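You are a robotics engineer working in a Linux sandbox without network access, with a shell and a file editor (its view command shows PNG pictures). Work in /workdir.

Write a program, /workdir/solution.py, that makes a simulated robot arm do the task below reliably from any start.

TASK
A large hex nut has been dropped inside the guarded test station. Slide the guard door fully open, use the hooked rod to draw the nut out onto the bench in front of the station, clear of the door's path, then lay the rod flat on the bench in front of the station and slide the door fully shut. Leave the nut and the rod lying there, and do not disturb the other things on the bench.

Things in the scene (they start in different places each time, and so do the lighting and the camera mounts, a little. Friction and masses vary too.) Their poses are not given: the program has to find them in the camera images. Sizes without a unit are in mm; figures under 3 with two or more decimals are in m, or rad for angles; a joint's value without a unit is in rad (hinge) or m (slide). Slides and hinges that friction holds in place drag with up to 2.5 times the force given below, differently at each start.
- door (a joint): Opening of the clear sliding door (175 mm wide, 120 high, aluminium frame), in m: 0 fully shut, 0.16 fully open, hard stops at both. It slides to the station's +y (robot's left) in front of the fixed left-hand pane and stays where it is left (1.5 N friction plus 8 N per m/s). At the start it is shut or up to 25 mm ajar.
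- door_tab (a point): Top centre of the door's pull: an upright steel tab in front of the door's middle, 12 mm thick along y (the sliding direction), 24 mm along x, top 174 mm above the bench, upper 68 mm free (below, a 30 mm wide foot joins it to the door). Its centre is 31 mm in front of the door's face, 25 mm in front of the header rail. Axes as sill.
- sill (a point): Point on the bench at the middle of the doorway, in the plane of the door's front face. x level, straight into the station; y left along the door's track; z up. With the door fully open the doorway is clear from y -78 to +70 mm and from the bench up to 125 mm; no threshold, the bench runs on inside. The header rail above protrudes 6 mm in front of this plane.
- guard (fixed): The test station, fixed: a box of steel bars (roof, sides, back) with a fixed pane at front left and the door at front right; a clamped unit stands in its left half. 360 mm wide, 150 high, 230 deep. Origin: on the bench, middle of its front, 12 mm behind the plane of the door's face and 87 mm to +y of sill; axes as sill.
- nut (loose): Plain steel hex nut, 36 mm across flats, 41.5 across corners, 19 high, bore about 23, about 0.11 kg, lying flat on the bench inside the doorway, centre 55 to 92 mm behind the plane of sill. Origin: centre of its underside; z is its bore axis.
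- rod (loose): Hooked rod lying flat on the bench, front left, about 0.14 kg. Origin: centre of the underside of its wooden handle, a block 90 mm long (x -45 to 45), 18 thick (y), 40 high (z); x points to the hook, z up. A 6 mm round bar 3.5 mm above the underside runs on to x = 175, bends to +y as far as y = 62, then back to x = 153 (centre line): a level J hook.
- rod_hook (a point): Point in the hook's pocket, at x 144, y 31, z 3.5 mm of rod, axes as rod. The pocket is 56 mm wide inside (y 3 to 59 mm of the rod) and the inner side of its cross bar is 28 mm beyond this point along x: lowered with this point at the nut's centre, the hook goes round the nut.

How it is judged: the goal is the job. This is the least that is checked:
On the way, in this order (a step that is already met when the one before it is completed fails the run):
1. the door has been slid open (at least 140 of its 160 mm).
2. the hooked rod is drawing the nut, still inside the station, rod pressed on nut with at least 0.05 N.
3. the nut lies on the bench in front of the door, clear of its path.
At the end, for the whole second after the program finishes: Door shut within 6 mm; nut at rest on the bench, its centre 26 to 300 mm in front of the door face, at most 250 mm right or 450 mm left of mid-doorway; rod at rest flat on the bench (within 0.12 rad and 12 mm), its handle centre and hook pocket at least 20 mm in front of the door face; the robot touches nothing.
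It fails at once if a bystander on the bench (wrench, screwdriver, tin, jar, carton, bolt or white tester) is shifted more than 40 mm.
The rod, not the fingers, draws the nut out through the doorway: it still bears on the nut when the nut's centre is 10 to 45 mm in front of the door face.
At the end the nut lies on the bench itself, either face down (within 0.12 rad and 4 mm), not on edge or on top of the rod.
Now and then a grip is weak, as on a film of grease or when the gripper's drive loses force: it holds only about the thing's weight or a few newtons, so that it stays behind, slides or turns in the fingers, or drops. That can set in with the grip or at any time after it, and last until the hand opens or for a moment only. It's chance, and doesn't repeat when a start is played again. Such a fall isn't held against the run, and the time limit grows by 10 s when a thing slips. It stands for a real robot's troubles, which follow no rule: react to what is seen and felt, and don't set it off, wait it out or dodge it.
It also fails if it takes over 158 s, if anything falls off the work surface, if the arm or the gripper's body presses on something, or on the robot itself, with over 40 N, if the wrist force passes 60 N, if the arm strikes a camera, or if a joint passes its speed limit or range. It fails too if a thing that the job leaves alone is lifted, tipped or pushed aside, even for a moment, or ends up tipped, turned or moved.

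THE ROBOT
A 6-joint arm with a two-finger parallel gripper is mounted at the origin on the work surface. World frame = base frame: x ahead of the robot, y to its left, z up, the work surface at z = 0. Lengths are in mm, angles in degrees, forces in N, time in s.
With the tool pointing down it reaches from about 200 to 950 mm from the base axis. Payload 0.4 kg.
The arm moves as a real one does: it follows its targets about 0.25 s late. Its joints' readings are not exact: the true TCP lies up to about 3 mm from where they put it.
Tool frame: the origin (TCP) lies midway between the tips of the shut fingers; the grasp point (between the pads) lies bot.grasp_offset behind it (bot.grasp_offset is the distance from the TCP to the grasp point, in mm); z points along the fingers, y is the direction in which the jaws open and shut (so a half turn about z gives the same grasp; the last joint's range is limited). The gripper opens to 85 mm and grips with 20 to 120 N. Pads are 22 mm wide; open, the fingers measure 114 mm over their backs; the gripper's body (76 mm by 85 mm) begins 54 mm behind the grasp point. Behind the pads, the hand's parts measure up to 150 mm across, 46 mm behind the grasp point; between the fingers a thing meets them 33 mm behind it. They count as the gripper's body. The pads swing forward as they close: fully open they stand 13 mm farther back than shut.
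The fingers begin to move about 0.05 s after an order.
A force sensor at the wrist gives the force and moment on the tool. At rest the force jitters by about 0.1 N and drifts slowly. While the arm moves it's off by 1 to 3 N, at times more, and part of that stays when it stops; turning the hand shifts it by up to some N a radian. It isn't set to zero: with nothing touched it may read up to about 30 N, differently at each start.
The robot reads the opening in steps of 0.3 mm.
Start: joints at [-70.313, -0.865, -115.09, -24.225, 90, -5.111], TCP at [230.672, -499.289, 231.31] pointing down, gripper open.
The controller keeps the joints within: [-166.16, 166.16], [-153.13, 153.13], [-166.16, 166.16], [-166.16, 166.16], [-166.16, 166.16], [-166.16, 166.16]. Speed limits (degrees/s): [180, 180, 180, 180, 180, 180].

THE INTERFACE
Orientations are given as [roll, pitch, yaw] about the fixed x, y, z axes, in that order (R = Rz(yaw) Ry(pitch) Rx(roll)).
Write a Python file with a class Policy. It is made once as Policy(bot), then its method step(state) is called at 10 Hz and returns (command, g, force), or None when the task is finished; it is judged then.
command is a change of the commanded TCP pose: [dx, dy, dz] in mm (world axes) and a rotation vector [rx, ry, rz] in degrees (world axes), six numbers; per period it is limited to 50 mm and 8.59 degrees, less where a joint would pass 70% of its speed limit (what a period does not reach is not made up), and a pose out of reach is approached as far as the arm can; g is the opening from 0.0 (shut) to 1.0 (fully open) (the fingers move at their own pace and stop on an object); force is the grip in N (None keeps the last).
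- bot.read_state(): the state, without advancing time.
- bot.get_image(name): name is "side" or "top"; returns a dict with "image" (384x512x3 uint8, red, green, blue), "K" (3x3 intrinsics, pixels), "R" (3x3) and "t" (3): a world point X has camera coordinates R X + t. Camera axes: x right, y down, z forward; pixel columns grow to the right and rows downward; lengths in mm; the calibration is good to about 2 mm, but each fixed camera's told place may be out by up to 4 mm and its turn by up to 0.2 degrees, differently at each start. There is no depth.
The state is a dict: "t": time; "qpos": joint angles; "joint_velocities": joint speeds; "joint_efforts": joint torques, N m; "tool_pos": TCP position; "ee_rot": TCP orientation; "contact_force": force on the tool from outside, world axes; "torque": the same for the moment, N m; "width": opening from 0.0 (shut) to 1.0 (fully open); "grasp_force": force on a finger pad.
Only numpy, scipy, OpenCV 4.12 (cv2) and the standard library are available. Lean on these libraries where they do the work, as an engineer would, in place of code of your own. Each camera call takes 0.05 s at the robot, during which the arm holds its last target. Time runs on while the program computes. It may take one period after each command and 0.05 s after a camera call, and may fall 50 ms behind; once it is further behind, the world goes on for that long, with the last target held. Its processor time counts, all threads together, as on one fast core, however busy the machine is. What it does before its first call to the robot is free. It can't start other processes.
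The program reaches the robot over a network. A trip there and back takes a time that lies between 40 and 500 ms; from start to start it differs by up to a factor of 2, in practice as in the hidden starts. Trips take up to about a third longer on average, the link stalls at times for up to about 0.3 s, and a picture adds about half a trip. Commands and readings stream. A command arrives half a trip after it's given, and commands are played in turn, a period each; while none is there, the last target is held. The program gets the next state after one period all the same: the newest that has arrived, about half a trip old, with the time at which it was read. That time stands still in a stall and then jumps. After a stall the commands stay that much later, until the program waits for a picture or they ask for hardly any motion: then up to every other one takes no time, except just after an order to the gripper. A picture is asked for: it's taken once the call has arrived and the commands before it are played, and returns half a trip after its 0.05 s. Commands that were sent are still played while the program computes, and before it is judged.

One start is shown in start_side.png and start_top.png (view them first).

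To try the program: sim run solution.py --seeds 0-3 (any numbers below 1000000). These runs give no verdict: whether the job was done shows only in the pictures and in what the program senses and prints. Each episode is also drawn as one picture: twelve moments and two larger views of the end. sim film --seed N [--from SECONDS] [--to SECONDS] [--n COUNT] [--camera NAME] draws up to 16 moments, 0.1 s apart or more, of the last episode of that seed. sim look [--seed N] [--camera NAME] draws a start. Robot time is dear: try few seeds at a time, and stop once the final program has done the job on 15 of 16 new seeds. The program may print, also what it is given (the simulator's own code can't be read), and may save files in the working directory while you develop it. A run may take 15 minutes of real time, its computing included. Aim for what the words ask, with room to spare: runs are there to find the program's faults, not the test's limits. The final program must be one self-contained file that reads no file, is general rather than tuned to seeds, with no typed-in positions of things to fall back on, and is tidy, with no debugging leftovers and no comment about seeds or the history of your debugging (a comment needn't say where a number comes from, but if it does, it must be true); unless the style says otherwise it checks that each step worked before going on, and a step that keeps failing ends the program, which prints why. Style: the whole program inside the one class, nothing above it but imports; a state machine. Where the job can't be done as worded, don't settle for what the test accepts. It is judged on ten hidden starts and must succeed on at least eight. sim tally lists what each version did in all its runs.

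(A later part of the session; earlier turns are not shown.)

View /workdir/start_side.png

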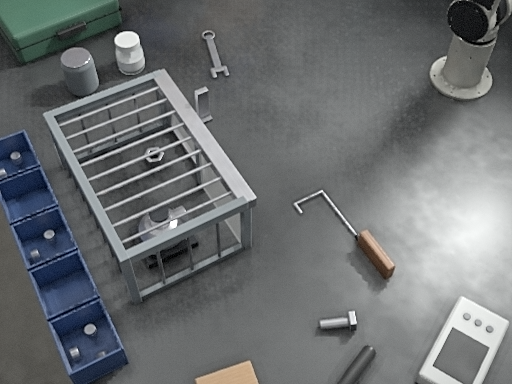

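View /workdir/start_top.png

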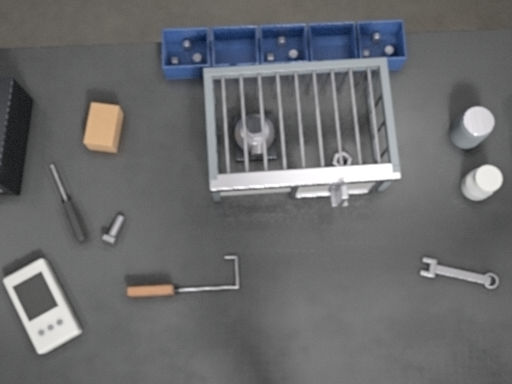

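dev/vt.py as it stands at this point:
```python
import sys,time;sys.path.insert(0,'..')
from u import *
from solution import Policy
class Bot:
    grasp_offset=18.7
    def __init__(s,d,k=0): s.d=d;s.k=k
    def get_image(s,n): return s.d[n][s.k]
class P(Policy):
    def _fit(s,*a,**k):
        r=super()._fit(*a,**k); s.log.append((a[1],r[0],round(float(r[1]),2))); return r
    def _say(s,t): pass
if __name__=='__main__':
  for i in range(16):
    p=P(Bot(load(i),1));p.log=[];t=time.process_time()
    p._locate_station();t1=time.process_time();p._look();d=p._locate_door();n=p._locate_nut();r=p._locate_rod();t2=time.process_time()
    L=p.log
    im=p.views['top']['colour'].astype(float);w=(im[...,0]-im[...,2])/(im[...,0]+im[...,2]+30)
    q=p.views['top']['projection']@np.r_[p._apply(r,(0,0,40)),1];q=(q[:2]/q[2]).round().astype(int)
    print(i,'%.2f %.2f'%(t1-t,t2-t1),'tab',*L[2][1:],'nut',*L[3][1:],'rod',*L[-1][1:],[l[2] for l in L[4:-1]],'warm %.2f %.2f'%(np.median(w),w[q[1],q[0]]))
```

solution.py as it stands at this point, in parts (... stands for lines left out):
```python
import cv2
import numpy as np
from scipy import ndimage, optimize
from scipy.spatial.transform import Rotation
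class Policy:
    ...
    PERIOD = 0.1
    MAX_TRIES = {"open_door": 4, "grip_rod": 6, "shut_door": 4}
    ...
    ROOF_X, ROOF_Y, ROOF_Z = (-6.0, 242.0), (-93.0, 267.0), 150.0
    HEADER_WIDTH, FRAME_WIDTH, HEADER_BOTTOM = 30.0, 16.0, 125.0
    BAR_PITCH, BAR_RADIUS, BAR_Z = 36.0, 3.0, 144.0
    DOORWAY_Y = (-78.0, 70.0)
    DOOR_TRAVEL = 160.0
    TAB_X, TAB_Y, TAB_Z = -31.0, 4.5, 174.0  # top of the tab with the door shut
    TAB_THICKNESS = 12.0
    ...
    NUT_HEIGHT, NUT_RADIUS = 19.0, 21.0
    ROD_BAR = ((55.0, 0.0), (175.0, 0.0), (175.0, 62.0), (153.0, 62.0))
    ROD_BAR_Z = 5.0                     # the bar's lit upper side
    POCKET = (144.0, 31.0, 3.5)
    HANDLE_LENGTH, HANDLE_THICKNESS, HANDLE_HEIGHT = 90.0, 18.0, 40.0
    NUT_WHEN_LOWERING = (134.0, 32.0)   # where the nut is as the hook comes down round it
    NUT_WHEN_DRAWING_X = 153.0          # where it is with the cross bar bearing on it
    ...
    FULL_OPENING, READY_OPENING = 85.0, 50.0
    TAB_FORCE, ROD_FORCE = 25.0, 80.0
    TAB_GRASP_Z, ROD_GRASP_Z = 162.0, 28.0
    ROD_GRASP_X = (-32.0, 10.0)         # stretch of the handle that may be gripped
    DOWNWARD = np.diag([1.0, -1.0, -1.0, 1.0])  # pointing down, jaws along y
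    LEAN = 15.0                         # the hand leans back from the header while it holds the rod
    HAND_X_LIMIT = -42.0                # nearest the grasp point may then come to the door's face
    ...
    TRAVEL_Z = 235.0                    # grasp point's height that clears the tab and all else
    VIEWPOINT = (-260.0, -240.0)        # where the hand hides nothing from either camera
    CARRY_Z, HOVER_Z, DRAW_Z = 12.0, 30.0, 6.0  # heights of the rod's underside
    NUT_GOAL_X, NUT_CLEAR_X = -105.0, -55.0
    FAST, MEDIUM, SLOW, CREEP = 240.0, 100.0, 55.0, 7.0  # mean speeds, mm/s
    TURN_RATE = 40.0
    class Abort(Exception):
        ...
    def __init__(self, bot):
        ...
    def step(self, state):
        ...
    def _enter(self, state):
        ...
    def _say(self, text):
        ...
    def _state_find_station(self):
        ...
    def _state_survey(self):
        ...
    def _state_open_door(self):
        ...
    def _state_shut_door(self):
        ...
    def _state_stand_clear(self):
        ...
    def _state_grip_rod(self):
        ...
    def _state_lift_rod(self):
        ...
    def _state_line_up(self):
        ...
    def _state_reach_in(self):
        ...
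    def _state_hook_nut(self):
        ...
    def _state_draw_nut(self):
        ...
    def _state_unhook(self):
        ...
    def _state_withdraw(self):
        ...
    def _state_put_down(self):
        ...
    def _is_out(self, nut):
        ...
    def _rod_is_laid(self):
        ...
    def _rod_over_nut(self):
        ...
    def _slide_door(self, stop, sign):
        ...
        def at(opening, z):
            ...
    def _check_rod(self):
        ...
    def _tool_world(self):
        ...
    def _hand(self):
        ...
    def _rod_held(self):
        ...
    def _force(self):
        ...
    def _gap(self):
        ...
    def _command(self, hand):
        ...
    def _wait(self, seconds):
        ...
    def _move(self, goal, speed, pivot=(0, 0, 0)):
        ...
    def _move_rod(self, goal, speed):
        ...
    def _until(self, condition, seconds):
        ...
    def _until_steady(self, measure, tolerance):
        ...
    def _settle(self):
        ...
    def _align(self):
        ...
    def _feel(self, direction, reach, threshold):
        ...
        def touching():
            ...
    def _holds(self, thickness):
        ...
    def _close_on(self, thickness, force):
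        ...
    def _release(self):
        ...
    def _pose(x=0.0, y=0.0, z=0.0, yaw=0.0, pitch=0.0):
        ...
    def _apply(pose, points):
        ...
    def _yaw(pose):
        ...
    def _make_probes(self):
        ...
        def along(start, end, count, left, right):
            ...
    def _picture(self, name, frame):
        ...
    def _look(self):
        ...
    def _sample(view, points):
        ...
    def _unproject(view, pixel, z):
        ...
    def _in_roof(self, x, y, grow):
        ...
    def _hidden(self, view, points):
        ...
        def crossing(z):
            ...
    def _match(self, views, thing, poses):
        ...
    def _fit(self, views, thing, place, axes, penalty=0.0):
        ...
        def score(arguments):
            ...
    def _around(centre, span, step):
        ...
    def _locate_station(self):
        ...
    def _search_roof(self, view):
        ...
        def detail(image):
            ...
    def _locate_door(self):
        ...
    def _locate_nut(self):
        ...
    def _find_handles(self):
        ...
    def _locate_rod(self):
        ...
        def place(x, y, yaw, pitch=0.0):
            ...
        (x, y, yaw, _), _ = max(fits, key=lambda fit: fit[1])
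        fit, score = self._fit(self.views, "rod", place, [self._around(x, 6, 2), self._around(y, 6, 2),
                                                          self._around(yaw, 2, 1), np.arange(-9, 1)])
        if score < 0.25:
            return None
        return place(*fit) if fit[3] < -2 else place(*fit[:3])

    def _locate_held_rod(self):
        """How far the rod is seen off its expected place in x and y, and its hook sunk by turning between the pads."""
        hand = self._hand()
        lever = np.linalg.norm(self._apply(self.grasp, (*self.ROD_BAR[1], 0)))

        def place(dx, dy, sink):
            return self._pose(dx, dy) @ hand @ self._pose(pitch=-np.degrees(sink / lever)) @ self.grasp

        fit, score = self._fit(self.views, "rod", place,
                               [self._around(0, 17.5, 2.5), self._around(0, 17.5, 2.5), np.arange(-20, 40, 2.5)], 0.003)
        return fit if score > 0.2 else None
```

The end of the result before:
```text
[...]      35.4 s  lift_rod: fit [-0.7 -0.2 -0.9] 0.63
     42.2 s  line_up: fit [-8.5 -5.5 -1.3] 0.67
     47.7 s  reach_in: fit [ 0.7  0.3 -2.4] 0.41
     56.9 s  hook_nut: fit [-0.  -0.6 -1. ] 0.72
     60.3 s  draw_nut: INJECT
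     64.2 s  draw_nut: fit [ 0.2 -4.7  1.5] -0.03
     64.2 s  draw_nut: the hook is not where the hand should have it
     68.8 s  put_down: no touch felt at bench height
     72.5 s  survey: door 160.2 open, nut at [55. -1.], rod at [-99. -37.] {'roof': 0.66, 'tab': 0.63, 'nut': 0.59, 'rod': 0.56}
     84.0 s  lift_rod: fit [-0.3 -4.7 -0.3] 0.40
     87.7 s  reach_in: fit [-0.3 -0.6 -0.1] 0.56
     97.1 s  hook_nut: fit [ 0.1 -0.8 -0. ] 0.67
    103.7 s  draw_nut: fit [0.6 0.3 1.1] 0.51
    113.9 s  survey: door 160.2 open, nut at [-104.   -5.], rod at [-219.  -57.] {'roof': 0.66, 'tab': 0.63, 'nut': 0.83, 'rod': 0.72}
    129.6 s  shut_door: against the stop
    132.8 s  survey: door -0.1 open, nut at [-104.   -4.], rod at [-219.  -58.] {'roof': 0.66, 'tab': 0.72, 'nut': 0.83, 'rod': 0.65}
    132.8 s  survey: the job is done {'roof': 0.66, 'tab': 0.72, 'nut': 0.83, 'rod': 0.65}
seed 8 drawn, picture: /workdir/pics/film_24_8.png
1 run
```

```bash
cd /workdir; python3 - <<'E'
s=open('solution.py').read()
i=s.index("    def _locate_held_rod");s=s[:i]+'''    def _locate_held_rod(self):
        """How far the rod is seen off its expected place in x and y, and how far its hook has sunk."""
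        hand = self._hand()
        lever = np.linalg.norm(self._apply(self.grasp, (*self.ROD_BAR[1], 0)))

        def turned(dx, dy, sink):
            return self._pose(dx, dy) @ hand @ self._pose(pitch=-np.degrees(sink / lever)) @ self.grasp

        def slid(dx, dy, sink):
            return self._pose(dx, dy, -sink) @ hand @ self.grasp

        axes = [self._around(0, 17.5, 2.5), self._around(0, 17.5, 2.5), np.arange(-15, 40, 2.5)]
        fit, score = max((self._fit(self.views, "rod", place, axes, penalty=0.003) for place in (turned, slid)),
                         key=lambda result: result[1])
        return fit if score > 0.25 else None
'''
open('solution.py','w').write(s)
E
cd dev; cat > rv.py <<'E'
from vt import *
for i in map(int,sys.argv[1:]):
    D=pickle.load(open(f'../data/log{i}.pkl','rb'));p=P(Bot(None));p.sill=D['sill']
    for t,s,v,h,g in D['V']:
        p.views=v;p.log=[];p._hand=lambda:h;p.grasp=g
        if s=='survey':
            p._locate_rod();print(i,'%.0f'%t,s,*p.log[-1][1:])
        else:
            p._locate_held_rod();print(i,'%.0f'%t,s,*p.log[0][1:],*p.log[1][1:])
E
python3 rv.py 1 2 3 4 5 6 7 8; cd ..; sim film --seed 7 --from 48 --to 80 --n 9 --camera side
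```

```text
1 0 survey [-203.21  303.7   -99.47   -0.43] 0.74
1 19 survey [-203.25  303.65  -99.45   -0.37] 0.74
1 30 lift_rod [-0.43  0.   -0.38] 0.75 [-0.4   0.03 -0.38] 0.75
1 36 line_up [ 0.    1.92 -1.65] 0.67 [ 0.23  1.95 -1.52] 0.67
1 41 reach_in [-0.08 -0.25 -2.08] 0.55 [ 0.   -0.17 -1.74] 0.55
1 49 hook_nut [ 0.02 -0.09 -0.39] 0.61 [ 0.03 -0.02 -0.42] 0.61
1 55 draw_nut [ 0.81  0.06 -0.58] 0.55 [ 0.91  0.05 -0.68] 0.55
1 65 survey [-234.94  -43.41    0.32   -0.6 ] 0.67
1 82 survey [-234.98  -43.4     0.32   -0.65] 0.67
2 0 survey [-222.9   389.51  -94.29    0.14] 0.66
2 19 survey [-223.14  389.4   -94.22    0.17] 0.66
2 30 lift_rod [ 3.79 -0.   -0.  ] 0.73 [ 3.7  -0.06  0.25] 0.73
2 36 line_up [ 5.79 -2.04 -0.15] 0.77 [ 5.74 -2.12 -0.02] 0.77
2 41 reach_in [-0.13 -0.55 -2.02] 0.64 [ 0.04 -0.57 -1.53] 0.63
2 49 hook_nut [ 0.19 -0.37 -0.51] 0.69 [ 0.38 -0.35 -0.09] 0.69
2 56 draw_nut [-0.1   0.87  0.13] 0.62 [-0.03  0.99  0.17] 0.62
2 65 survey [-235.27  -42.29   -0.22    0.36] 0.76
2 82 survey [-235.28  -42.8     0.04    0.22] 0.8
3 0 survey [-155.5   384.66  -90.64   -0.36] 0.72
3 21 survey [-155.7   384.61  -90.58   -0.32] 0.72
3 34 lift_rod [ 2.02 -0.6  -0.02] 0.73 [ 1.97 -0.6   0.05] 0.73
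3 41 line_up [-0.97 -4.81 -0.45] 0.72 [-0.88 -4.57 -0.72] 0.72
3 45 reach_in [ 0.46 -0.11 -0.48] 0.57 [ 0.54 -0.12 -0.5 ] 0.57
3 55 hook_nut [-0.17  1.29 -0.31] 0.61 [-0.01  1.24 -0.04] 0.6
3 62 draw_nut [-0.01 -0.29  0.2 ] 0.55 [ 0.11 -0.19 -0.09] 0.55
3 72 survey [-234.98  -60.06    0.62   -0.58] 0.71
3 91 survey [-235.12  -60.      0.58   -0.56] 0.73
4 0 survey [-234.93  403.22  -76.74    0.  ] 0.77
4 20 survey [-234.31  403.43  -77.02    0.16] 0.78
4 32 lift_rod [-0.26 -0.1   0.01] 0.76 [-0.2  -0.01 -0.05] 0.76
4 38 line_up [-2.28 -0.06 -0.46] 0.58 [-2.16 -0.02 -0.84] 0.59
4 43 reach_in [ 0.07 -0.97  0.46] 0.51 [ 0.02 -0.45 -1.19] 0.51
4 52 hook_nut [ 0.    0.   -1.26] 0.63 [ 0.4  -0.25 -0.47] 0.62
4 59 draw_nut [ 0.31  1.28 -0.52] 0.48 [ 0.46  1.43 -0.57] 0.48
4 68 survey [-236.33  -33.27    0.08   -0.37] 0.64
4 87 survey [-236.3   -34.24    0.51   -0.27] 0.66
5 0 survey [-241.49  351.17  -94.58   -0.25] 0.7
5 22 survey [-241.5   351.17  -94.6    -0.27] 0.71
5 34 lift_rod [ 2.73 -0.82 -0.04] 0.73 [ 2.81 -0.84 -0.07] 0.73
5 40 line_up [ 3.88 17.29 -4.06] 0.28 [-5.49 -6.79 29.03] 0.54
5 45 reach_in [-16.51   2.64   0.05] -0.01 [-16.53   2.59  -0.01] -0.01
5 57 survey [-245.06  -40.31   -5.93   -0.26] 0.73
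5 68 lift_rod [-0.14 -0.6  -0.13] 0.74 [-0.05 -0.51 -0.24] 0.74
5 72 line_up [-0.31 -0.3  -0.16] 0.7 [-0.26 -0.13 -0.33] 0.71
5 76 reach_in [ 0.22  0.01 -0.01] 0.4 [ 0.14 -0.01  0.07] 0.4
5 86 hook_nut [-0.04 -0.34 -0.22] 0.71 [-0.06 -0.15 -0.45] 0.71
5 92 draw_nut [1.05 0.21 0.12] 0.58 [1.03 0.28 0.02] 0.58
5 103 survey [-219.68  -59.08   -0.26   -0.33] 0.72
5 122 survey [-220.46  -57.45   -0.73   -1.23] 0.66
6 0 survey [-193.18  361.16  -78.27    0.51] 0.78
6 19 survey [-193.32  361.07  -78.13    0.39] 0.8
6 31 lift_rod [0.25 0.01 0.27] 0.79 [0.14 0.   0.52] 0.79
6 36 line_up [-0.74 -0.86 -0.12] 0.72 [-0.68 -0.73 -0.23] 0.72
6 44 survey [-92.01 -23.15   0.07   0.82] 0.58
6 54 lift_rod [-0.77 -0.04  0.12] 0.65 [-0.82 -0.07  0.03] 0.65
6 56 reach_in [-0.08  0.13 -0.23] 0.63 [-0.01  0.07 -0.15] 0.63
6 65 hook_nut [ 0.55 -0.88  0.01] 0.68 [ 0.55 -0.86 -0.  ] 0.68
6 72 draw_nut [-0.56  0.39  0.7 ] 0.49 [-0.49  0.31  0.42] 0.49
6 81 survey [-220.74  -47.96   -0.03    0.1 ] 0.7
6 98 survey [-220.8   -47.71   -0.15   -0.01] 0.69
7 0 survey [-197.05  300.21  -92.43   -0.14] 0.75
7 22 survey [-196.96  300.17  -92.46   -0.12] 0.76
7 35 lift_rod [ 1.82 -0.08  0.01] 0.79 [ 1.8  -0.13  0.01] 0.79
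7 41 line_up [-0.89 -3.42 -1.51] 0.59 [-0.69 -3.34 -1.24] 0.6
7 46 reach_in [ 0.   -0.06 -2.46] 0.54 [ 0.14 -0.09 -2.26] 0.54
7 56 hook_nut [-0.65 -0.13  0.19] 0.09 [-0.67 -0.23  0.08] 0.09
7 64 survey [-110.3   -12.66    0.42   -5.17] 0.45
7 76 lift_rod [-0.81 -1.56  0.02] 0.52 [-0.87 -1.52  0.02] 0.52
7 79 reach_in [-1.06 -0.07 -0.88] 0.52 [-0.98 -0.32 -0.08] 0.52
7 88 hook_nut [-0.56 -0.31 -0.2 ] 0.64 [-0.41 -0.27 -0.29] 0.64
7 95 draw_nut [ 0.77 -0.16  1.03] 0.54 [ 0.6  -0.17  0.99] 0.54
7 105 survey [-218.14  -35.4     0.1    -0.16] 0.7
7 124 survey [-218.05  -35.18    0.01   -0.18] 0.7
8 0 survey [-188.82  316.44 -101.02   -0.4 ] 0.65
8 23 survey [-188.87  316.73 -100.97   -0.45] 0.67
8 35 lift_rod [-0.66 -0.19 -0.87] 0.63 [-0.65 -0.41 -0.77] 0.63
8 42 line_up [-8.48 -5.51 -1.28] 0.67 [-8.26 -5.23 -1.32] 0.67
8 48 reach_in [ 0.67  0.28 -2.37] 0.41 [ 0.86  0.24 -1.91] 0.41
8 57 hook_nut [-0.   -0.55 -1.05] 0.72 [ 0.1  -0.4  -0.67] 0.72
8 64 draw_nut [ 0.25 -4.67  1.46] -0.03 [ 0.12 -5.02  1.77] -0.03
8 72 survey [-99.11 -37.3   -0.32   0.  ] 0.56
8 84 lift_rod [-0.26 -4.69 -0.34] 0.4 [ 0.01 -4.59 -0.78] 0.4
8 88 reach_in [-0.35 -0.56 -0.13] 0.56 [-0.29 -0.4  -0.66] 0.56
8 97 hook_nut [ 0.07 -0.77 -0.01] 0.67 [ 0.03 -0.77 -0.01] 0.67
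8 104 draw_nut [0.56 0.29 1.05] 0.51 [0.32 0.3  0.67] 0.51
8 114 survey [-219.16  -57.05    0.25   -0.67] 0.72
8 133 survey [-219.39  -57.53    0.32   -0.5 ] 0.65
picture: /workdir/pics/part_1_7.png
```

View /workdir/pics/part_1_7.png

```bash
cd /workdir; cat solution.py
```

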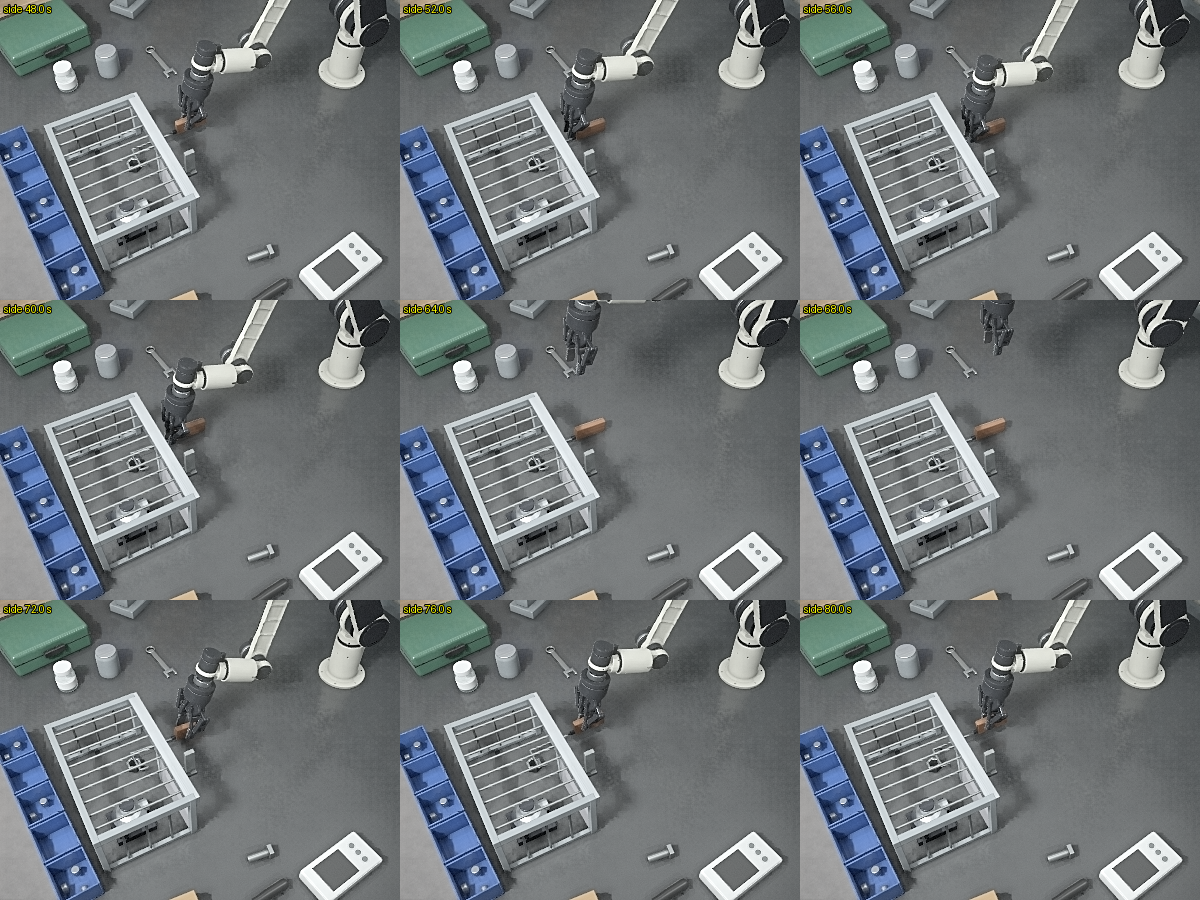

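```text
import cv2
import numpy as np
from scipy import ndimage, optimize
from scipy.spatial.transform import Rotation


class Policy:
    """Opens the guard, rakes the nut out with the hooked rod, lays the rod down and shuts the guard.

    A state machine. Each state is a generator that yields one command per period and returns the
    name of the next state. "survey" looks at the scene and picks what is left to do, so every step
    is checked by sight, and repeated if it did not work.

    Lengths are in mm, angles in degrees, forces in N. Poses are 4x4 matrices in the sill frame
    (x into the station, y along the door's track, z up) unless they are called world poses.
    """

    PERIOD = 0.1
    MAX_TRIES = {"open_door": 4, "grip_rod": 6, "shut_door": 4}

    # Station.
    ROOF_X, ROOF_Y, ROOF_Z = (-6.0, 242.0), (-93.0, 267.0), 150.0
    HEADER_WIDTH, FRAME_WIDTH, HEADER_BOTTOM = 30.0, 16.0, 125.0
    BAR_PITCH, BAR_RADIUS, BAR_Z = 36.0, 3.0, 144.0
    DOORWAY_Y = (-78.0, 70.0)
    DOOR_TRAVEL = 160.0
    TAB_X, TAB_Y, TAB_Z = -31.0, 4.5, 174.0  # top of the tab with the door shut
    TAB_THICKNESS = 12.0

    # Nut and rod; the rod's figures are in its own frame.
    NUT_HEIGHT, NUT_RADIUS = 19.0, 21.0
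    ROD_BAR = ((55.0, 0.0), (175.0, 0.0), (175.0, 62.0), (153.0, 62.0))
    ROD_BAR_Z = 5.0                     # the bar's lit upper side
    POCKET = (144.0, 31.0, 3.5)
    HANDLE_LENGTH, HANDLE_THICKNESS, HANDLE_HEIGHT = 90.0, 18.0, 40.0
    NUT_WHEN_LOWERING = (134.0, 32.0)   # where the nut is as the hook comes down round it
    NUT_WHEN_DRAWING_X = 153.0          # where it is with the cross bar bearing on it

    # Hand.
    FULL_OPENING, READY_OPENING = 85.0, 50.0
    TAB_FORCE, ROD_FORCE = 25.0, 80.0
    TAB_GRASP_Z, ROD_GRASP_Z = 162.0, 28.0
    ROD_GRASP_X = (-32.0, 10.0)         # stretch of the handle that may be gripped
    DOWNWARD = np.diag([1.0, -1.0, -1.0, 1.0])  # pointing down, jaws along y
    LEAN = 15.0                         # the hand leans back from the header while it holds the rod
    HAND_X_LIMIT = -42.0                # nearest the grasp point may then come to the door's face

    # Motion.
    TRAVEL_Z = 235.0                    # grasp point's height that clears the tab and all else
    VIEWPOINT = (-260.0, -240.0)        # where the hand hides nothing from either camera
    CARRY_Z, HOVER_Z, DRAW_Z = 12.0, 30.0, 6.0  # heights of the rod's underside
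    NUT_GOAL_X, NUT_CLEAR_X = -105.0, -55.0
    FAST, MEDIUM, SLOW, CREEP = 240.0, 100.0, 55.0, 7.0  # mean speeds, mm/s
    TURN_RATE = 40.0

    class Abort(Exception):
        """The job cannot go on; the message says why."""

    def __init__(self, bot):
        self.bot = bot
        self.reading = None
        self.target = None              # world pose that the commands so far lead to
        self.opening, self.grip_force = self.FULL_OPENING, None
        self.sill = None                # world pose of the sill
        self.sill_seen_by = {}          # the same as each camera has it, calibration error included
        self.views = None               # the latest pictures
        self.door = self.nut = self.rod = None
        self.grasp = None               # pose of the rod in the hand
        self.tries = dict.fromkeys(self.MAX_TRIES, 0)
        self.probes = self._make_probes()
        self.state = "find_station"
        self.running = None

    def step(self, state):
        self.reading = state
        if self.target is None:
            self.target = self._tool_world()
        try:
            while self.state != "done":
                if self.running is None:
                    self.running = self._enter(self.state)
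                try:
                    return next(self.running), self.opening / self.FULL_OPENING, self.grip_force
                except StopIteration as end:
                    self.state, self.running = end.value, None
        except self.Abort as why:
            print(f"Stopped in {self.state} at {state['t']:.0f} s: {why}")
            self.state = "done"
        return None

    def _enter(self, state):
        if state in self.tries:
            self.tries[state] += 1
            if self.tries[state] > self.MAX_TRIES[state]:
                raise self.Abort(f"it has not worked in {self.MAX_TRIES[state]} tries")
        return getattr(self, "_state_" + state)()

    def _say(self, text):
        print(f"{self.reading['t']:5.1f} s  {self.state}: {text}")

    # ------------------------------------------------------------------ states

    def _state_find_station(self):
        for _ in range(3):
            if self._locate_station():
                return "survey"
            yield from self._wait(0.3)
        raise self.Abort("the station is not to be seen")

    def _state_survey(self):
        """Find door, nut and rod, and choose the next step."""
        for _ in range(3):
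            self._look()
            found = {"door tab": self._locate_door(), "nut": self._locate_nut(), "rod": self._locate_rod()}
            missing = [name for name, where in found.items() if where is None]
            if not missing:
                break
            yield from self._wait(0.3)
        else:
            raise self.Abort("cannot find the " + " or the ".join(missing))
        self.door, self.nut, self.rod = found.values()
        self._say(f"door {self.door:.1f} open, nut at {self.nut.round()}, rod at {self.rod[:2, 3].round()}")

        if not self._is_out(self.nut):
            return "grip_rod" if self.door > self.DOOR_TRAVEL - 4 else "open_door"
        if not self._rod_is_laid():
            return "grip_rod"
        if self.door > 3:
            return "shut_door"
        self._say("the job is done")
        return "done"

    def _state_open_door(self):
        yield from self._slide_door(self.DOOR_TRAVEL, +1)
        return "stand_clear"

    def _state_shut_door(self):
        yield from self._slide_door(0.0, -1)
        return "stand_clear"

    def _state_stand_clear(self):
        """Let go, rise, and move out of the cameras' way."""
        yield from self._release()
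        raised = self._hand()
        raised[0, 3], raised[2, 3] = min(raised[0, 3], self.TAB_X) - 15, self.TRAVEL_Z
        yield from self._move(raised, self.FAST)
        yield from self._move(self._pose(*self.VIEWPOINT, self.TRAVEL_Z) @ self.DOWNWARD, self.FAST)
        return "survey"

    def _state_grip_rod(self):
        """Take the handle, far enough back that the hook reaches the nut with the hand outside."""
        deepest = max(self.nut[0] - self.NUT_WHEN_LOWERING[0], self.rod[0, 3])
        along = min(self.HAND_X_LIMIT - deepest, self.ROD_GRASP_X[1])
        if along < self.ROD_GRASP_X[0]:
            raise self.Abort("the nut or the rod lies too deep in the station")
        on_handle = self._pose(along, 0, self.ROD_GRASP_Z, pitch=-self.LEAN) @ self.DOWNWARD
        hand = self.rod @ on_handle
        above = hand @ self._pose(z=-60)

        self.opening = self.READY_OPENING
        yield from self._move(self._pose(z=80) @ above, self.FAST)
        yield from self._move(above, self.FAST)
        yield from self._align()
        yield from self._move(hand, self.MEDIUM)
        yield from self._settle()
        if not (yield from self._close_on(self.HANDLE_THICKNESS, self.ROD_FORCE)):
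            self._say("the handle is not between the fingers")
            return "stand_clear"
        self.grasp = np.linalg.inv(on_handle)
        return "lift_rod"

    def _state_lift_rod(self):
        """Lift the rod level: just off the bench, or above the nut if that is near."""
        pocket = self._apply(self.rod, self.POCKET)
        near_nut = pocket[0] > -50 or np.linalg.norm(pocket[:2] - self.nut) < 130
        height = self.HOVER_Z if near_nut else self.CARRY_Z
        yield from self._move_rod(self._pose(*self.rod[:2, 3], height, self._yaw(self.rod)), self.SLOW)
        if not (yield from self._check_rod()):
            return "put_down"
        if self._is_out(self.nut):
            return "withdraw"
        return "reach_in" if near_nut else "line_up"

    def _state_line_up(self):
        """Swing the rod about its hook until it points at the nut from in front of the doorway."""
        x, y = self._rod_over_nut()
        x = min(x - 100, -240)
        yield from self._move_rod(self._pose(x, y, self.CARRY_Z), self.MEDIUM)
        yield from self._move_rod(self._pose(x, y, self.HOVER_Z), self.SLOW)
        return "reach_in" if (yield from self._check_rod()) else "put_down"

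    def _state_reach_in(self):
        """Bring the cross bar just over the nut's near rim, so that a sunken hook cannot push the nut far."""
        y = self._rod_over_nut()[1]
        x = self.nut[0] - self.NUT_RADIUS / 2 - self.ROD_BAR[1][0]
        yield from self._move_rod(self._pose(x, y, self.HOVER_Z), self.MEDIUM)
        return "hook_nut" if (yield from self._check_rod()) else "put_down"

    def _state_hook_nut(self):
        """Pass the hook on over the nut and lower it round it."""
        over = self._pose(*self._rod_over_nut(), self.HOVER_Z)
        if (over @ np.linalg.inv(self.grasp))[0, 3] > self.HAND_X_LIMIT + 10:
            self._say("the nut is out of reach with this grip")
            return "put_down"
        yield from self._move_rod(over, self.MEDIUM)
        yield from self._settle()
        if (yield from self._feel((0, 0, -1), self.HOVER_Z - self.DRAW_Z, 4.0)):
            self._say("the rod has come down on something")
            return "put_down"
        return "draw_nut" if (yield from self._check_rod()) else "put_down"

    def _state_draw_nut(self):
        x, y = self.NUT_GOAL_X - self.NUT_WHEN_DRAWING_X, self._rod_held()[1, 3]
        yield from self._move_rod(self._pose(x, y, self.DRAW_Z), self.SLOW)
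        if not (yield from self._check_rod()):
            return "put_down"
        if not self._is_out(self._locate_nut()):
            self._say("the nut has not come out with the hook")
            return "put_down"
        return "unhook"

    def _state_unhook(self):
        """Ease the hook forward off the nut, then aside."""
        for shift in (self._pose(x=36), self._pose(y=-22)):
            yield from self._move_rod(shift @ self._rod_held(), self.SLOW)
        return "put_down"

    def _state_withdraw(self):
        """With the nut already out, take the rod to a place beside it."""
        rod = self._rod_held()
        x = self.NUT_GOAL_X - self.NUT_WHEN_LOWERING[0]
        yield from self._move_rod(self._pose(x, rod[1, 3], rod[2, 3], self._yaw(rod)), self.MEDIUM)
        yield from self._move_rod(self._pose(x, self.nut[1] + 60, rod[2, 3]), self.MEDIUM)
        return "put_down"

    def _state_put_down(self):
        """Lower the rod until it is felt to rest, then slacken the fingers, which keep it upright as it settles."""
        yield from self._settle()
        if self._holds(self.HANDLE_THICKNESS):
            if not (yield from self._feel((0, 0, -1), self._rod_held()[2, 3] + 3, 3.0)):
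                self._say("no touch felt at bench height")
            self.opening = self.HANDLE_THICKNESS + 6
            yield from self._wait(0.5)
        return "stand_clear"

    # ------------------------------------------------------------------ parts of states

    def _is_out(self, nut):
        return nut is not None and nut[0] < self.NUT_CLEAR_X

    def _rod_is_laid(self):
        bar = self._apply(self.rod, [(*corner, 0) for corner in self.ROD_BAR])
        return bar[:, 0].max() < -20 and bar[:, 2].max() < 7

    def _rod_over_nut(self):
        """The rod's x and y that put the hook round the nut, kept clear of the doorway's sides."""
        x, y = self.nut - self.NUT_WHEN_LOWERING
        return x, np.clip(y, self.DOORWAY_Y[0] + 12, self.DOORWAY_Y[1] - self.ROD_BAR[2][1] - 7)

    def _slide_door(self, stop, sign):
        """Take the tab and slide it until the door is felt to be against the given stop."""
        def at(opening, z):
            return self._pose(self.TAB_X, self.TAB_Y + opening, z) @ self.DOWNWARD

        margin = 4.0
        self.opening = self.READY_OPENING
        yield from self._move(at(self.door, self.TRAVEL_Z), self.FAST)
        yield from self._align()
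        yield from self._move(at(self.door, self.TAB_GRASP_Z), self.MEDIUM)
        yield from self._settle()
        if not (yield from self._close_on(self.TAB_THICKNESS, self.TAB_FORCE)):
            self._say("the tab is not between the fingers")
            return
        yield from self._move(at(stop - sign * margin, self.TAB_GRASP_Z), self.SLOW)
        yield from self._settle()
        felt = yield from self._feel((0, sign, 0), margin + 12, 5.0)
        self._say("against the stop" if felt else "no stop felt")

    def _check_rod(self):
        """See whether the rod still sits level in the hand, and note just where it is."""
        yield from self._settle()
        if not self._holds(self.HANDLE_THICKNESS):
            self._say("the handle has left the fingers")
            return False
        self._look()
        seen = self._locate_held_rod()
        if seen is None:
            self._say("the hook is not where the hand should have it")
            return False
        dx, dy, sink = seen
        if abs(sink) > 7:
            self._say(f"the rod has slipped: its hook has sunk {sink:.0f} mm")
            return False
        self.grasp = np.linalg.inv(self._hand()) @ self._pose(dx, dy) @ self._rod_held()
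        return True

    # ------------------------------------------------------------------ motion

    def _tool_world(self):
        tool = np.eye(4)
        tool[:3, :3] = Rotation.from_euler("xyz", self.reading["ee_rot"], degrees=True).as_matrix()
        tool[:3, 3] = self.reading["tool_pos"]
        return tool

    def _hand(self):
        """Pose of the grasp point that the commands so far lead to."""
        return np.linalg.inv(self.sill) @ self.target @ self._pose(z=-self.bot.grasp_offset)

    def _rod_held(self):
        return self._hand() @ self.grasp

    def _force(self):
        return self.sill[:3, :3].T @ self.reading["contact_force"]

    def _gap(self):
        return self.reading["width"] * self.FULL_OPENING

    def _command(self, hand):
        """The command that takes the target to this pose of the grasp point."""
        old, self.target = self.target, self.sill @ hand @ self._pose(z=self.bot.grasp_offset)
        turn = Rotation.from_matrix(self.target[:3, :3] @ old[:3, :3].T).as_rotvec(degrees=True)
        return np.r_[self.target[:3, 3] - old[:3, 3], turn]

    def _wait(self, seconds):
        for _ in range(round(seconds / self.PERIOD)):
            yield np.zeros(6)

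    def _move(self, goal, speed, pivot=(0, 0, 0)):
        """Move the hand smoothly; the pivot, a point in the hand's frame, goes in a straight line."""
        start = self._hand()
        origin, end = self._apply(start, pivot), self._apply(goal, pivot)
        turn = Rotation.from_matrix(goal[:3, :3] @ start[:3, :3].T).as_rotvec()
< truncated lines 333-335 >
...t + 1) / count)) / 2:
            hand = np.eye(4)
            hand[:3, :3] = Rotation.from_rotvec(share * turn).as_matrix() @ start[:3, :3]
            hand[:3, 3] = origin + share * (end - origin) - hand[:3, :3] @ pivot
            yield self._command(hand)

    def _move_rod(self, goal, speed):
        yield from self._move(goal @ np.linalg.inv(self.grasp), speed, self._apply(self.grasp, self.POCKET))

    def _until(self, condition, seconds):
        """Wait for a condition, at most so long. Returns whether it came about."""
        for _ in range(round(seconds / self.PERIOD)):
            if condition():
                return True
            yield np.zeros(6)
        return condition()

    def _until_steady(self, measure, tolerance):
        """Wait until a measure has stayed the same over fresh readings."""
        since, value = self.reading["t"], measure()
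        for _ in range(30):
            yield np.zeros(6)
            if np.linalg.norm(measure() - value) > tolerance:
                since, value = self.reading["t"], measure()
            elif self.reading["t"] - since > 0.15:
                return

    def _settle(self):
        """Wait for the arm to arrive and stop."""
        yield from self._until(lambda: np.linalg.norm(self.reading["tool_pos"] - self.target[:3, 3]) < 4, 2.0)
        yield from self._until_steady(lambda: self.reading["tool_pos"], 0.4)

    def _align(self):
        """In free space: count further moves from where the arm has really got to."""
        yield from self._settle()
        self.target = self._tool_world()

    def _feel(self, direction, reach, threshold):
        """Creep at most so far along a direction. Returns whether the force against it rose by the threshold."""
        direction, free = np.array(direction, float), self._force()

        def touching():
            return (free - self._force()) @ direction > threshold

        count = int(reach / (self.CREEP * self.PERIOD)) + 1
        for _ in range(count):
            if touching():
                return True
            yield self._command(self._pose(*direction * reach / count) @ self._hand())
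        return (yield from self._until(touching, 1.3))

    def _holds(self, thickness):
        return abs(self._gap() - thickness) < 4

    def _close_on(self, thickness, force):
        self.opening, self.grip_force = 0.0, force
        yield from self._until(lambda: self._gap() < thickness + 4, 3.0)
        yield from self._until_steady(self._gap, 0.4)
        return self._holds(thickness)

    def _release(self):
        self.opening = self.READY_OPENING
        if not (yield from self._until(lambda: self._gap() > self.READY_OPENING - 10, 3.0)):
            raise self.Abort("the fingers do not open")

    # ------------------------------------------------------------------ geometry

    @staticmethod
    def _pose(x=0.0, y=0.0, z=0.0, yaw=0.0, pitch=0.0):
        """One pose, or a stack of them if given arrays."""
        x, y, z, yaw, pitch = np.broadcast_arrays(x, y, z, yaw, pitch)
        pose = np.tile(np.eye(4), x.shape + (1, 1))
        pose[..., :3, :3] = Rotation.from_euler("ZY", np.stack([yaw, pitch], -1), degrees=True).as_matrix()
        pose[..., :3, 3] = np.stack([x, y, z], -1)
        return pose

    @staticmethod
    def _apply(pose, points):
        points = np.asarray(points, float)
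        if pose.ndim == 2:
            return points @ pose[:3, :3].T + pose[:3, 3]
        return points @ pose[:, :3, :3].transpose(0, 2, 1) + pose[:, None, :3, 3]

    @staticmethod
    def _yaw(pose):
        return np.degrees(np.arctan2(pose[1, 0], pose[0, 0]))

    # ------------------------------------------------------------------ vision

    def _make_probes(self):
        """Each thing's look, as triples of points: one on a bright part of it, two on darker ground."""
        def along(start, end, count, left, right):
            """Probes on a line, the dark points that far to its left."""
            line = np.linspace(start, end, count)
            dx, dy, _ = line[-1] - line[0]
            normal = np.array([-dy, dx, 0]) / np.hypot(dx, dy)
            return np.stack([line, line + left * normal, line + right * normal])

        (front, back), (right, left), z = self.ROOF_X, self.ROOF_Y, self.ROOF_Z
        inner = front + self.HEADER_WIDTH
        outline = [(front + 2, right + 2, z), (front + 2, left - 2, z), (back - 2, left - 2, z), (back - 2, right + 2, z)]
        roof = [along(outline[i - 1], outline[i], 40, 4, 4) for i in range(4)]
        roof.append(along((inner - 2, left - 20, z), (inner - 2, right + 20, z), 40, 4, 4))
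        roof += [along((inner + 15, y, self.BAR_Z), (back - 30, y, self.BAR_Z), 8, 6, -6)
                 for y in np.arange(right + self.BAR_PITCH, left - 1, self.BAR_PITCH)]

        tab = [along((-9, 0, 0), (9, 0, 0), 6, 9, -9), along((-9, 3.5, 0), (9, 3.5, 0), 4, 5, 5),
               along((-9, -3.5, 0), (9, -3.5, 0), 4, -5, -5), along((-9, -4, 0), (-9, 4, 0), 3, 6, 6)]

        angles = np.radians(np.arange(0, 360, 12))
        nut = np.stack([np.c_[r * np.cos(angles), r * np.sin(angles), 0 * angles] for r in (15.5, 8.0, 23.5)])

        corners = [np.array([*corner, self.ROD_BAR_Z]) for corner in self.ROD_BAR]
        rod = []
        for start, end, count in zip(corners, corners[1:], (22, 16, 4)):
            inset = 5 * (end - start) / np.linalg.norm(end - start)
            rod.append(along(start + inset, end - inset, count, 6.5, -6.5))
        return {"roof": np.hstack(roof), "tab": np.hstack(tab), "nut": nut, "rod": np.hstack(rod)}

    def _picture(self, name, frame):
        """A view: a picture and its projection from the frame whose world pose is given."""
        shot = self.bot.get_image(name)
        projection = shot["K"] @ np.c_[shot["R"], shot["t"]] @ frame
        light = np.log(shot["image"].astype(np.float32).mean(axis=2) + 10)
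        return {"colour": shot["image"], "light": cv2.GaussianBlur(light, (0, 0), 0.6), "projection": projection,
                "eye": -np.linalg.solve(projection[:, :3], projection[:, 3])}

    def _look(self):
        self.views = {name: self._picture(name, sill) for name, sill in self.sill_seen_by.items()}

    @staticmethod
    def _sample(view, points):
        """Log brightness at an array (rows, columns, 3) of points."""
        pixel = (points @ view["projection"][:, :3].T + view["projection"][:, 3]).astype(np.float32)
        return cv2.remap(view["light"], pixel[..., 0] / pixel[..., 2], pixel[..., 1] / pixel[..., 2],
                         cv2.INTER_LINEAR, borderMode=cv2.BORDER_REPLICATE)

    @staticmethod
    def _unproject(view, pixel, z):
        ray = np.linalg.solve(view["projection"][:, :3], [*pixel, 1.0])
        return view["eye"] + ray * (z - view["eye"][2]) / ray[2]

    def _in_roof(self, x, y, grow):
        """Whether points lie within the roof's outline, on its frame, and on its bars."""
        (front, back), (right, left) = self.ROOF_X, self.ROOF_Y
        edge = self.FRAME_WIDTH + grow
        inside = (x > front - grow) & (x < back + grow) & (y > right - grow) & (y < left + grow)
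        frame = (x < front + self.HEADER_WIDTH + grow) | (x > back - edge) | (y < right + edge) | (y > left - edge)
        half = self.BAR_PITCH / 2
        bars = np.abs((y - right + half) % self.BAR_PITCH - half) < self.BAR_RADIUS + grow
        return inside & frame, inside & bars

    def _hidden(self, view, points):
        """Whether the station's roof stands between the camera and points below it."""
        ray = view["eye"] - points

        def crossing(z):
            share = (z - points[..., 2]) / ray[..., 2]
            return self._in_roof(points[..., 0] + share * ray[..., 0], points[..., 1] + share * ray[..., 1], 2.5)

        return crossing(self.ROOF_Z)[0] | crossing(self.HEADER_BOTTOM + 9)[0] | crossing(self.BAR_Z)[1]

    def _match(self, views, thing, poses):
        """How well the pictures show the thing at each of the poses: up to 1, and 0 on plain ground."""
        probes = self.probes[thing]
        points = self._apply(poses, probes.reshape(-1, 3))
        total, seen = 0.0, 0.3 * probes.shape[1]
        for view in views.values():
            light = self._sample(view, points).reshape(len(poses), 3, -1)
            contrast = np.tanh((light[:, 0] - light[:, 1:].max(axis=1)) / 0.35)
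            visible = np.ones(contrast.shape, bool)
            if thing in ("nut", "rod"):
                visible = ~self._hidden(view, points).reshape(light.shape).any(axis=1)
            total, seen = total + (contrast * visible).sum(axis=1), seen + visible.sum(axis=1)
        return total / seen

    def _fit(self, views, thing, place, axes, penalty=0.0):
        """Best match over the grid of place()'s arguments, refined. Returns the arguments and the score.

        The penalty, per unit of each argument, holds at zero what the pictures leave open.
        """
        def score(arguments):
            return self._match(views, thing, place(*arguments.T)) - penalty * np.abs(arguments).sum(axis=1)

        grid = np.stack(np.meshgrid(*axes), -1).reshape(-1, len(axes))
        start = grid[score(grid).argmax()]
        simplex = start + np.vstack([np.zeros(len(axes)), np.diag([axis[1] - axis[0] for axis in axes]) / 2])
        best = optimize.minimize(lambda arguments: -score(arguments[None])[0], start, method="Nelder-Mead",
                                 options={"initial_simplex": simplex, "xatol": 0.05, "fatol": 1e-3, "maxfev": 120})
        return best.x, -best.fun

    @staticmethod
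    def _around(centre, span, step):
        return centre + np.arange(-span, span + step / 2, step)

    def _locate_station(self):
        """Find the roof in each camera's picture, which also ties the two cameras to each other."""
        views = {name: self._picture(name, np.eye(4)) for name in ("top", "side")}
        x, y, yaw = self._search_roof(views["top"])
        fits = []
        for name, view in views.items():
            fit, score = self._fit({name: view}, "roof", lambda x, y, yaw: self._pose(x, y, 0, yaw),
                                   [self._around(x, 14, 2), self._around(y, 14, 2), self._around(yaw, 1.5, 0.5)])
            if score < 0.3:
                return False
            self.sill_seen_by[name] = self._pose(fit[0], fit[1], 0, fit[2])
            fits.append(fit)
        x, y, yaw = np.mean(fits, axis=0)
        self.sill = self._pose(x, y, 0, yaw)
        self._say(f"sill at ({x:.0f}, {y:.0f}), turned {yaw:.1f}")
        return True

    def _search_roof(self, view):
        """Rough world x, y and yaw of the sill, from a search of the arm's reach for the roof's pattern."""
        def detail(image):
            return cv2.GaussianBlur(image, (0, 0), 0.8) - cv2.GaussianBlur(image, (0, 0), 6)

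        cell = 3.0
        corner = np.array([self.ROOF_X[0], self.ROOF_Y[0]]) - 12
        x, y = np.mgrid[corner[0]:self.ROOF_X[1] + 12:cell, corner[1]:self.ROOF_Y[1] + 12:cell]
        pattern = detail(np.logical_or(*self._in_roof(x, y, 0.1)).astype(np.float32))
        x, y = np.mgrid[300:1100:cell, -550:550:cell]
        plane = np.stack([x, y, np.full_like(x, self.ROOF_Z)], -1)
        candidates = []
        for yaw in range(-24, 25, 2):
            turn = self._pose(yaw=yaw)
            plan = detail(self._sample(view, self._apply(turn, plane)))
            _, score, _, (column, row) = cv2.minMaxLoc(cv2.matchTemplate(plan, pattern, cv2.TM_CCOEFF_NORMED))
            candidates.append((score, *self._apply(turn, plane[row, column] - [*corner, 0])[:2], yaw))
        return max(candidates)[1:]

    def _locate_door(self):
        """The door's opening, from the top of its tab."""
        (opening,), score = self._fit(self.views, "tab", lambda y: self._pose(self.TAB_X, self.TAB_Y + y, self.TAB_Z),
                                      [np.arange(-4, self.DOOR_TRAVEL + 5)])
        return opening if score > 0.2 else None

    def _locate_nut(self):
        """The nut's x and y, in line with the doorway, inside or out."""
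        place, score = self._fit(self.views, "nut", lambda x, y: self._pose(x, y, self.NUT_HEIGHT),
                                 [np.arange(-220, 190, 2.5), np.arange(*self.DOORWAY_Y, 2.5)])
        return place if score > 0.25 else None

    def _find_handles(self):
        """Centre and long side of each wood-coloured patch of about the handle's size, seen from above."""
        top = self.views["top"]
        red, _, blue = cv2.split(top["colour"].astype(np.float32))
        warmth = (red - blue) / (red + blue + 30)
        labels, _ = ndimage.label(warmth > np.median(warmth) + 0.1)
        for label in 1 + np.flatnonzero(np.bincount(labels.ravel())[1:] > 100):
            box = cv2.boxPoints(cv2.minAreaRect(cv2.findNonZero((labels == label).astype(np.uint8))))
            box = np.array([self._unproject(top, corner, 0.75 * self.HANDLE_HEIGHT)[:2] for corner in box])
            short, long = sorted((box[1] - box[0], box[2] - box[1]), key=np.linalg.norm)
            if 60 < np.linalg.norm(long) < 125 and np.linalg.norm(short) < 50:
                yield box.mean(axis=0), long

    def _locate_rod(self):
        """The pose of the rod at rest: a handle with the hooked bar at one end, flat or propped on the nut."""
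        def place(x, y, yaw, pitch=0.0):
            return self._pose(x, y, self.HANDLE_LENGTH / 2 * np.abs(np.radians(pitch)), yaw, pitch)

        fits = [self._fit(self.views, "rod", place, [self._around(x, 10, 2.5), self._around(y, 10, 2.5),
                                                     self._around(np.degrees(np.arctan2(dy, dx)), 6, 1), (-5, 0)])
                for (x, y), long in self._find_handles() for dx, dy in (long, -long)]
        if not fits:
            return None
        (x, y, yaw, _), _ = max(fits, key=lambda fit: fit[1])
        fit, score = self._fit(self.views, "rod", place, [self._around(x, 6, 2), self._around(y, 6, 2),
                                                          self._around(yaw, 2, 1), np.arange(-9, 1)])
        if score < 0.25:
            return None
        return place(*fit) if fit[3] < -2 else place(*fit[:3])

    def _locate_held_rod(self):
        """How far the rod is seen off its expected place in x and y, and how far its hook has sunk."""
        hand = self._hand()
        lever = np.linalg.norm(self._apply(self.grasp, (*self.ROD_BAR[1], 0)))

        def turned(dx, dy, sink):
            return self._pose(dx, dy) @ hand @ self._pose(pitch=-np.degrees(sink / lever)) @ self.grasp

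        def slid(dx, dy, sink):
            return self._pose(dx, dy, -sink) @ hand @ self.grasp

        axes = [self._around(0, 17.5, 2.5), self._around(0, 17.5, 2.5), np.arange(-15, 40, 2.5)]
        fit, score = max((self._fit(self.views, "rod", place, axes, penalty=0.003) for place in (turned, slid)),
                         key=lambda result: result[1])
        return fit if score > 0.25 else None
```

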